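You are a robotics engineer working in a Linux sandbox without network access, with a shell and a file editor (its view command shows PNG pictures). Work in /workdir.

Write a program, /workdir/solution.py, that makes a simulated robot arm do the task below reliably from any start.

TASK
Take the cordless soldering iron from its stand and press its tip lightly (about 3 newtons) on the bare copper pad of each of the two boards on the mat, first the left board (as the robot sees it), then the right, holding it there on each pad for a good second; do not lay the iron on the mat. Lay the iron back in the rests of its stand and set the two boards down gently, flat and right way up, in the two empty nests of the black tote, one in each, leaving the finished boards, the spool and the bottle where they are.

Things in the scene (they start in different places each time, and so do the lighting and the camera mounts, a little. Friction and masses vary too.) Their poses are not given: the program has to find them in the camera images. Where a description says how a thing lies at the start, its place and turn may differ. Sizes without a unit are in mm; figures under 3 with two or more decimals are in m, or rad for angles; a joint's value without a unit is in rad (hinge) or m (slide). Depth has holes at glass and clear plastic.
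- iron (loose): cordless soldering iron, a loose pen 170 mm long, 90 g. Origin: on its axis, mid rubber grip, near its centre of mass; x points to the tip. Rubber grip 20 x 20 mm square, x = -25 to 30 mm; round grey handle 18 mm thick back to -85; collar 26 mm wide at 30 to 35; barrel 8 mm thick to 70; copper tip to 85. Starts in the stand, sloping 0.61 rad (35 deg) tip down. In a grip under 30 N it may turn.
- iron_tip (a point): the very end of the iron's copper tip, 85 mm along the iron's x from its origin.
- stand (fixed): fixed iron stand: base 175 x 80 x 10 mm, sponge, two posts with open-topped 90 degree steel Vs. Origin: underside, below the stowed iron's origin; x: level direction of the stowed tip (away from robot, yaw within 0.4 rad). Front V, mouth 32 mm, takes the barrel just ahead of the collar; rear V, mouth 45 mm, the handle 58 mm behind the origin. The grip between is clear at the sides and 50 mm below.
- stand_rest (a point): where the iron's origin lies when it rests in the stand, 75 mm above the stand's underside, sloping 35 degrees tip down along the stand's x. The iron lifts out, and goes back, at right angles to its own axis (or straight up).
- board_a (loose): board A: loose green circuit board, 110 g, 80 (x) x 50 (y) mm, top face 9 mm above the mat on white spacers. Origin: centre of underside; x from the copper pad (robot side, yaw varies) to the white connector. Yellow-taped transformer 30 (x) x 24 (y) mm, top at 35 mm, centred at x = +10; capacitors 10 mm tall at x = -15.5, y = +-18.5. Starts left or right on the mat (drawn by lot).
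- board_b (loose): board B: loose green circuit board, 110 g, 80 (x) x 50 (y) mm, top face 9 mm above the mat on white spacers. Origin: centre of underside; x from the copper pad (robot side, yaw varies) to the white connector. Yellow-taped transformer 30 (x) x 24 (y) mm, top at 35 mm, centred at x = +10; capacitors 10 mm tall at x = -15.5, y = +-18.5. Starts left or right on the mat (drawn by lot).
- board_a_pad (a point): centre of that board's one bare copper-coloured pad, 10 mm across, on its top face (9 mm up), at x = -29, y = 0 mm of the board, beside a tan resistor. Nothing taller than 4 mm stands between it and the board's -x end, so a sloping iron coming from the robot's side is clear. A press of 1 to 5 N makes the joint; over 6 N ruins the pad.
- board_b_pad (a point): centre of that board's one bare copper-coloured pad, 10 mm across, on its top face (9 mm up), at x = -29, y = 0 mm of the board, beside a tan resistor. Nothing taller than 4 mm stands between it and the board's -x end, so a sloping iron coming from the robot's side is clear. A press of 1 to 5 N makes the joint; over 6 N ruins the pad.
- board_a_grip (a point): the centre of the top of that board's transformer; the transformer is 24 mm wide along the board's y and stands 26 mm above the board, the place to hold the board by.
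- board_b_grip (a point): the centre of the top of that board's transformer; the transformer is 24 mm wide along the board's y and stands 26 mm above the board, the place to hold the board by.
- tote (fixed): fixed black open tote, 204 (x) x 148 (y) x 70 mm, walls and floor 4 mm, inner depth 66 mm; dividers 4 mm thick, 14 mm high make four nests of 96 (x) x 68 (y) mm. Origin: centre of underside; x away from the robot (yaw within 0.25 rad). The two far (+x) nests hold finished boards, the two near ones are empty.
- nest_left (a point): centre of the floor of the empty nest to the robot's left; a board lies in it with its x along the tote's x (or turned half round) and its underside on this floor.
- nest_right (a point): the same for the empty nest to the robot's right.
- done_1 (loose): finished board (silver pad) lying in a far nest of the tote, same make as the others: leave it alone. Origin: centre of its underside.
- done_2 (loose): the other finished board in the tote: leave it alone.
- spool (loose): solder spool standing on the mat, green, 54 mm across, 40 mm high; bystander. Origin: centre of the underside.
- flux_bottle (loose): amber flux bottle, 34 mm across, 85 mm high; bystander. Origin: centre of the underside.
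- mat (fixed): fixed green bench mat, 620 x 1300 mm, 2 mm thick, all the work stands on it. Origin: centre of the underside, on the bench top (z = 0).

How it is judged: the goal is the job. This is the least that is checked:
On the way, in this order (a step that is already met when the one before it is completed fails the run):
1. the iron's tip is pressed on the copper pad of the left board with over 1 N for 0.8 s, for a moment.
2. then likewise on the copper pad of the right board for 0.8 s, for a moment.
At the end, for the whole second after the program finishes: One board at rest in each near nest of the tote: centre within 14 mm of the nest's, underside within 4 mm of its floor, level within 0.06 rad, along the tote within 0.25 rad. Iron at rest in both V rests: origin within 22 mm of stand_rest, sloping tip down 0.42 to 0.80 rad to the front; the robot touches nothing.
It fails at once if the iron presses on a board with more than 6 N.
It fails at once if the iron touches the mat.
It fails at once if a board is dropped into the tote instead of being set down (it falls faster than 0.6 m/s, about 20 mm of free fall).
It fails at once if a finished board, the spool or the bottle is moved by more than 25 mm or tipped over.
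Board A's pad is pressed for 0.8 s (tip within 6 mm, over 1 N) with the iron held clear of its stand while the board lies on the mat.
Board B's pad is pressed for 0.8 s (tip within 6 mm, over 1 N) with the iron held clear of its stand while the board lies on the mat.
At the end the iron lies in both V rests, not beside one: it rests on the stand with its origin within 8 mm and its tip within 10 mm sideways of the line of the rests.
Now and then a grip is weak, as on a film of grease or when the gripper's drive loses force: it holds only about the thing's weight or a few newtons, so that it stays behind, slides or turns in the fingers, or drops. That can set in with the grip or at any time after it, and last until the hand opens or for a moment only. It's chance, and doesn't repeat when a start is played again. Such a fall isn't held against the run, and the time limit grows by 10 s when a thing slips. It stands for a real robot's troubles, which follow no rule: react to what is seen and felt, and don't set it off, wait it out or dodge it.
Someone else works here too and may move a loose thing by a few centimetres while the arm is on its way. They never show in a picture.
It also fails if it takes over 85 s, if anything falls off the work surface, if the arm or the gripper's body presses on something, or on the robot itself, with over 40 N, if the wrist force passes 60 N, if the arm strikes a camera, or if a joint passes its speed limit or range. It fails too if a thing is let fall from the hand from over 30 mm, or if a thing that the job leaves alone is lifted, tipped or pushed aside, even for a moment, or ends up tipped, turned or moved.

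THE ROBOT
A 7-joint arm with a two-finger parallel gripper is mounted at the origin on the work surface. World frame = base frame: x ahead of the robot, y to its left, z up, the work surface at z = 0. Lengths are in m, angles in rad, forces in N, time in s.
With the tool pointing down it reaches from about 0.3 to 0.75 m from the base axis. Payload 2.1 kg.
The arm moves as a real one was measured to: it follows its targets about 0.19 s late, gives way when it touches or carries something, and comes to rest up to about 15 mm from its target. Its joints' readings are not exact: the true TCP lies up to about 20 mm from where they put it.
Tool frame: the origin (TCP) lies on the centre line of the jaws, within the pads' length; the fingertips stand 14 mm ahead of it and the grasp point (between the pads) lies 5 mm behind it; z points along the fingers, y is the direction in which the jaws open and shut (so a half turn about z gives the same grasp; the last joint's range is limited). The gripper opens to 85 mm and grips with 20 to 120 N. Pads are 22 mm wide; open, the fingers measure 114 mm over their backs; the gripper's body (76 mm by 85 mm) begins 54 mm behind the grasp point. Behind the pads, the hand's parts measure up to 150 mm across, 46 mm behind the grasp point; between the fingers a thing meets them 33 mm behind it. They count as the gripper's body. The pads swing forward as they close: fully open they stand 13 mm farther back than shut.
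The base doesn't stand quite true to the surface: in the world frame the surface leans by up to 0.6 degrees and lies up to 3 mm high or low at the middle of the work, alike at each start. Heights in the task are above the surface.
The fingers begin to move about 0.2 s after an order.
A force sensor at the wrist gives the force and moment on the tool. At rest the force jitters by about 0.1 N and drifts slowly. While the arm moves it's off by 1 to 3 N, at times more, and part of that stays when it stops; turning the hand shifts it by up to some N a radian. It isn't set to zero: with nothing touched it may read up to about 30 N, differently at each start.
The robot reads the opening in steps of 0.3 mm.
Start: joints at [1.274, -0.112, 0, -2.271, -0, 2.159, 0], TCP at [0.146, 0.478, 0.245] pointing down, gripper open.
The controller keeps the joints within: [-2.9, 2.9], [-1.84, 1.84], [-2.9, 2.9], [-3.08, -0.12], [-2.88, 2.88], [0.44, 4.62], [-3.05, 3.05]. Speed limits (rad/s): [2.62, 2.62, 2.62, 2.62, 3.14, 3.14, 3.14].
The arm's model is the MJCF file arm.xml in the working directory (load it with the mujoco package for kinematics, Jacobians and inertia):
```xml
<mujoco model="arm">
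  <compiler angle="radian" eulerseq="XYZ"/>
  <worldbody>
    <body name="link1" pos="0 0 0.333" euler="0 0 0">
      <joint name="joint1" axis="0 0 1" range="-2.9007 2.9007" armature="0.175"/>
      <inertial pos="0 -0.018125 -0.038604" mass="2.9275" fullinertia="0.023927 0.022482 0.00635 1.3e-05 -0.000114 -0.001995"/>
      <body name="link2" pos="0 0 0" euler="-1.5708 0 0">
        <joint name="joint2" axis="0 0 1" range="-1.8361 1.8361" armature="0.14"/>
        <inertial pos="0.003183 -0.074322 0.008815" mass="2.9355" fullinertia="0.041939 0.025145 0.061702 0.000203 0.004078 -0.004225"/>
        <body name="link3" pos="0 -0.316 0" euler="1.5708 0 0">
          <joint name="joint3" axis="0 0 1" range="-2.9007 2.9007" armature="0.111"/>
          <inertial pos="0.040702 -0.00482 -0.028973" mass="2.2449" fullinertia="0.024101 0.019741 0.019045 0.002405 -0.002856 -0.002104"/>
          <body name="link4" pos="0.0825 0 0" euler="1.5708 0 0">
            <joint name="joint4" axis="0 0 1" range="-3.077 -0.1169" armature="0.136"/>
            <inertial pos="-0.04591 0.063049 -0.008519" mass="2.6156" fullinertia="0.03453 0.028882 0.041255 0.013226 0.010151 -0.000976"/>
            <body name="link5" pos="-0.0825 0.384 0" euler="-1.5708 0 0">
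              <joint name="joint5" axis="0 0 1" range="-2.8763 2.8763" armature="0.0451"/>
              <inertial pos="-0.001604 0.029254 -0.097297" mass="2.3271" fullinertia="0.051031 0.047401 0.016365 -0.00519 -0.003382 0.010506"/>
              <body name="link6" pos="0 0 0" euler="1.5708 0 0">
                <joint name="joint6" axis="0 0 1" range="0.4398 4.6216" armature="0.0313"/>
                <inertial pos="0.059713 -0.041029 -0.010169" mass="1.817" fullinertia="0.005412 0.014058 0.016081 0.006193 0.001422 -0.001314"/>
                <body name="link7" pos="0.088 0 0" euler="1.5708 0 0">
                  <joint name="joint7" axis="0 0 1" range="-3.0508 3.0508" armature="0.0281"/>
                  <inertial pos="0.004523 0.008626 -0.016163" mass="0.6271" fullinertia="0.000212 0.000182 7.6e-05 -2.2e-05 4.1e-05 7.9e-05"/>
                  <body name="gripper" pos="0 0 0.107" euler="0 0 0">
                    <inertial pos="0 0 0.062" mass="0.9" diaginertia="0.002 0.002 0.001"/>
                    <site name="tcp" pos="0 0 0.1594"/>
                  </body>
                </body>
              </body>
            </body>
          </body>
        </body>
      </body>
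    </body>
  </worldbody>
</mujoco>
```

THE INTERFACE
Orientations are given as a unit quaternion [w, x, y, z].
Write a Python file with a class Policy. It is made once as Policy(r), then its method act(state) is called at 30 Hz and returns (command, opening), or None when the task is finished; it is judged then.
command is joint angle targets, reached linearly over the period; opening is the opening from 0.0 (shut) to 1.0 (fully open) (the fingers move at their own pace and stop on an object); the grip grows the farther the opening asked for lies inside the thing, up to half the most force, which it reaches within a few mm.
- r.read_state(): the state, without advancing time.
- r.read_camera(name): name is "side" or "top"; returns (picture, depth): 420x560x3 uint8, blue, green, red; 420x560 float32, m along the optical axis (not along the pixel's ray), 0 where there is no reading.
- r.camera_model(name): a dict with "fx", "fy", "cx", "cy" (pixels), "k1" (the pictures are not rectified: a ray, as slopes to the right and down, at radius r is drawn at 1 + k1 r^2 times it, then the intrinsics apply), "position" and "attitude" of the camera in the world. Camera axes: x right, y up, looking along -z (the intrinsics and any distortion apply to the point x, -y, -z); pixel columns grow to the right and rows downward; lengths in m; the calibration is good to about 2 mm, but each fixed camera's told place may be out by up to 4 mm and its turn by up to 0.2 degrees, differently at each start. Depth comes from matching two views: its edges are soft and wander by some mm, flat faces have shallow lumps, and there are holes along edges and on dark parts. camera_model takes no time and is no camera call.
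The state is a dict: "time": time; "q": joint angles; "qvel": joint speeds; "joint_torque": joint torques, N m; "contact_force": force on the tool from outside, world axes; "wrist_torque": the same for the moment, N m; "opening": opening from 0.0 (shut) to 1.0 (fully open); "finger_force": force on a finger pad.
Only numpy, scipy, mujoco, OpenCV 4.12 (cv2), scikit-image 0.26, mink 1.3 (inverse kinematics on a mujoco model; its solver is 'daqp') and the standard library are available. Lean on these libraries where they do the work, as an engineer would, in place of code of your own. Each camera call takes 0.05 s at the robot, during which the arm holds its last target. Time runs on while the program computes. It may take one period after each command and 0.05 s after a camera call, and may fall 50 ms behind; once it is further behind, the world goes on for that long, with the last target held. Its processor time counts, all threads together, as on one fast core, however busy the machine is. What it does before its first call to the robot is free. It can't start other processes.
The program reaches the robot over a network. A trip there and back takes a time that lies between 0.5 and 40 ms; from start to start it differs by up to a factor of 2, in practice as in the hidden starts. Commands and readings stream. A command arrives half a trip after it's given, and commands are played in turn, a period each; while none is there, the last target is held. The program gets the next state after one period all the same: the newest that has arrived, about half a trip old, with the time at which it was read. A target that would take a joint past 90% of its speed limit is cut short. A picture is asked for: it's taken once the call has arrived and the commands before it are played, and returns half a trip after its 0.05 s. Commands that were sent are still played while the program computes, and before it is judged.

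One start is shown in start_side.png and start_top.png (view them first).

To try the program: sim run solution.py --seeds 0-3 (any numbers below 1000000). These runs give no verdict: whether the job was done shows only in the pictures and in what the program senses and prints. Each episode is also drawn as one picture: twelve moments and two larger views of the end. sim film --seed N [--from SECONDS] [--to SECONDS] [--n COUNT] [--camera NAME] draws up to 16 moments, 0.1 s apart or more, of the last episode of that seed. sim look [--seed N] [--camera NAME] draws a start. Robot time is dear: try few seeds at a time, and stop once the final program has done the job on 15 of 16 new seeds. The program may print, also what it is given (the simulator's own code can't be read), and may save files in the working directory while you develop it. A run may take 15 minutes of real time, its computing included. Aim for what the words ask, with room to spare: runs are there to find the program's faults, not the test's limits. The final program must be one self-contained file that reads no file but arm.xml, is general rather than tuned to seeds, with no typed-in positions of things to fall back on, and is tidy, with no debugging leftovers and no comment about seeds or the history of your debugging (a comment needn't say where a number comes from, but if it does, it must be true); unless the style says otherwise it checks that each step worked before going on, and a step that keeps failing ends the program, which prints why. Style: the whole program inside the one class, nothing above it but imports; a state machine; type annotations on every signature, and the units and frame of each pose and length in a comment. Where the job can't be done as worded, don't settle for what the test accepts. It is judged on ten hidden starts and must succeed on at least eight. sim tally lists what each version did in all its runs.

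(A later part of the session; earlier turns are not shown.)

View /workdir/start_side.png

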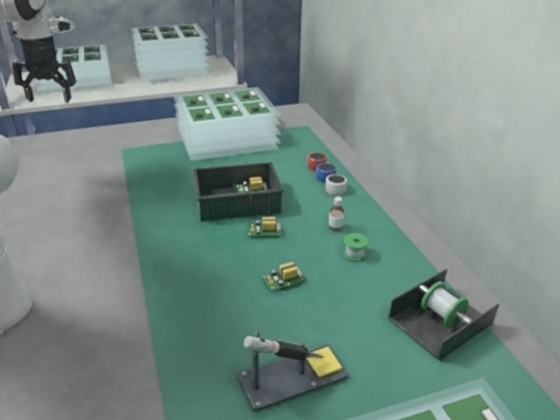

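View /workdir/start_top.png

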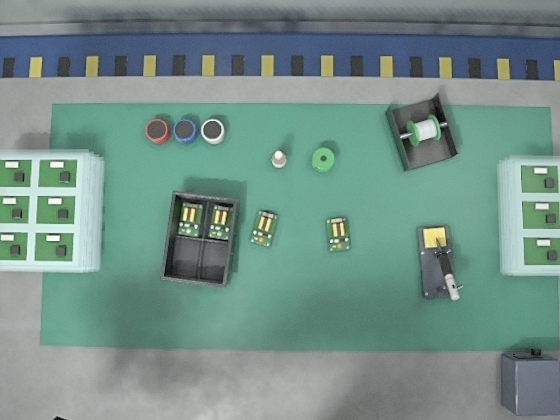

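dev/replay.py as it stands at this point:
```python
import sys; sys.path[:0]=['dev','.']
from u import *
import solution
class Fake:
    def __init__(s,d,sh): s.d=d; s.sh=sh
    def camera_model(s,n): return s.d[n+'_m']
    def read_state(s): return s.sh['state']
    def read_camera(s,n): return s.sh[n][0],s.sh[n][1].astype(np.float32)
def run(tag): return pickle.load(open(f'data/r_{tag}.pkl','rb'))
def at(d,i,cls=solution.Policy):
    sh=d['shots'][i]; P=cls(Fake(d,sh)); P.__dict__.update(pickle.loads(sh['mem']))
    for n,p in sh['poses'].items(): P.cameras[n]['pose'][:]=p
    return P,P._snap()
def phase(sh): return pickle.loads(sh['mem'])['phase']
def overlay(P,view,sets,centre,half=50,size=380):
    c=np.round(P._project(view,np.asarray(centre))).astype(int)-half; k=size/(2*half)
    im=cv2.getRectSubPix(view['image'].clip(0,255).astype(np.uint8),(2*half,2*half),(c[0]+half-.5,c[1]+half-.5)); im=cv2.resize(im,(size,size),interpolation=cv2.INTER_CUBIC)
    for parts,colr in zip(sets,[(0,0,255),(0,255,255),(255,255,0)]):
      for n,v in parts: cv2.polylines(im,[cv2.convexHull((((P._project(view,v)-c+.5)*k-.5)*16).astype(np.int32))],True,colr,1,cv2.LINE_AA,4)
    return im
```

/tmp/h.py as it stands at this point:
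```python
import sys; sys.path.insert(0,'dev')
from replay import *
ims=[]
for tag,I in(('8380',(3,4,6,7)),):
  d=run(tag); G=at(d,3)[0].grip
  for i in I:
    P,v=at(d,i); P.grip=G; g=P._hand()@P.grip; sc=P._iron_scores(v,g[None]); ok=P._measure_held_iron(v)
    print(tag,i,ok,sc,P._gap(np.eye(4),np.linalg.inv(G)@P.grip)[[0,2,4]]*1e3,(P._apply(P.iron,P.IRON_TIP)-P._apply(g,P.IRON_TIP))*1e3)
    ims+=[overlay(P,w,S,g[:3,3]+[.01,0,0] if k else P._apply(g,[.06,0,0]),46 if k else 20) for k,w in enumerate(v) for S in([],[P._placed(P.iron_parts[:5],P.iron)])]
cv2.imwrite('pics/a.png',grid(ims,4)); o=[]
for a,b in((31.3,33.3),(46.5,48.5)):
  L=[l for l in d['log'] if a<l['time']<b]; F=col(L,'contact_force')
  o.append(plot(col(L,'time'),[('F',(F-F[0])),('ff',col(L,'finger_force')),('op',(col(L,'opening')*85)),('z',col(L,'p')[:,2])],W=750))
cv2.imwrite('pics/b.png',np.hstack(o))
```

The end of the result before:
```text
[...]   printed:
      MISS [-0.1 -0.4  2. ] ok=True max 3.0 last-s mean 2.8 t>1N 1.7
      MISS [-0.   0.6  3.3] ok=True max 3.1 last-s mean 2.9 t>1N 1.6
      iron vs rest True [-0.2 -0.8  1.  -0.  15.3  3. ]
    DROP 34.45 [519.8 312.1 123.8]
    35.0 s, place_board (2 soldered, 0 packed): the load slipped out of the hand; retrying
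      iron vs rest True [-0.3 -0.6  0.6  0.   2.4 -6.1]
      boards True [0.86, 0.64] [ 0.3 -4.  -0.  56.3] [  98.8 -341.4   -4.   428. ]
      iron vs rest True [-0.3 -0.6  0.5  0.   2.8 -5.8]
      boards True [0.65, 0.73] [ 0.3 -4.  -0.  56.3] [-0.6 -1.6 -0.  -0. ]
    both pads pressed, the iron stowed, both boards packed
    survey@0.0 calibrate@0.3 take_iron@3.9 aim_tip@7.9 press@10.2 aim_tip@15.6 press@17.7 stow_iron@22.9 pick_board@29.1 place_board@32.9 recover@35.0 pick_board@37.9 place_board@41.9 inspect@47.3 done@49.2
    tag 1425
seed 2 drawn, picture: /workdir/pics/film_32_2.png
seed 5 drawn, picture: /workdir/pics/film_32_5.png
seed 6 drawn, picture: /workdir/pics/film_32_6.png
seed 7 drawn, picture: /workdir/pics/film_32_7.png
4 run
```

```bash
cd /workdir; cat > /tmp/h.py <<'E'
import sys; sys.path.insert(0,'dev')
from replay import *
ims=[]
d=run('7791'); I=[i for i,s in enumerate(d['shots']) if phase(s)=='recover']; print(I)
for i in I[:1]:
    P,v=at(d,i); P._locate_iron(v); ims+=[overlay(P,w,[P._placed(P.iron_parts[:5],P.iron)],(.5,.2,0),80) for w in v]
i=I[1]+2; P,v=at(d,i); P._measure_held_iron(v); print(P.grip); ims+=[overlay(P,w,[P._placed(P.iron_parts[:5],P.iron)],P.rest[:3,3],70) for w in v]
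d=run('8328'); I=[i for i,s in enumerate(d['shots']) if phase(s)=='recover']
for i in I:
    P,v=at(d,i); P._locate_boards(v); ims+=[overlay(P,w,[],P.boards[0][:3,3],50) for w in v]
cv2.imwrite('pics/a.png',grid(ims,4))
E
python /tmp/h.py; cp data/r_7791.pkl data/r_irondrop.pkl; cp data/r_8328.pkl data/r_boarddrop.pkl; sim film --seed 2 --from 13 --to 20 --n 12 --camera side
```

View /workdir/pics/a.png

```text
[4, 5]
[[ 1.    0.    0.1  -0.  ]
 [-0.   -1.    0.   -0.  ]
 [ 0.1  -0.   -1.    0.01]
 [ 0.    0.    0.    1.  ]]
picture: /workdir/pics/part_0_2.png
```

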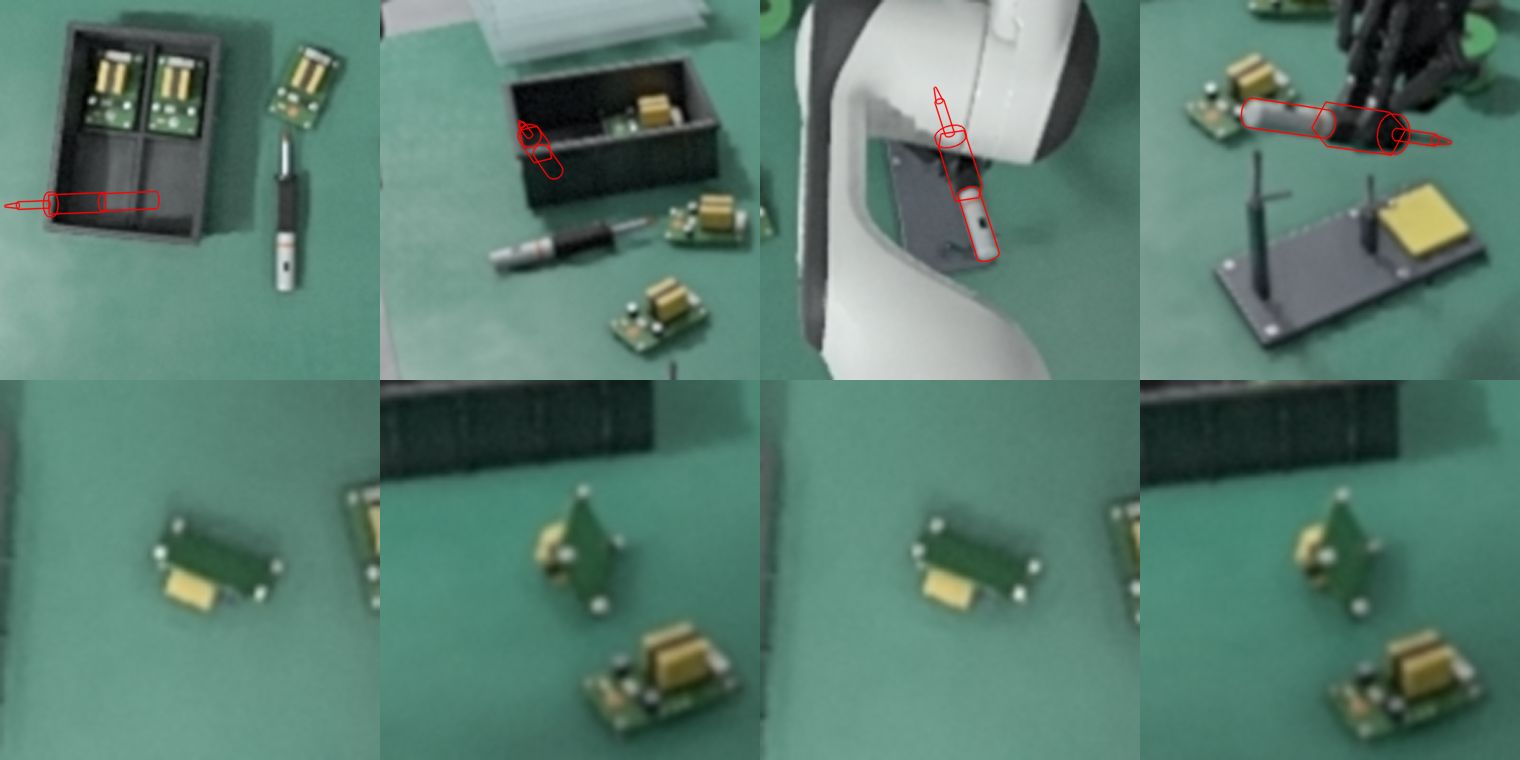

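View /workdir/pics/part_0_2.png

View /workdir/pics/film_32_2.png

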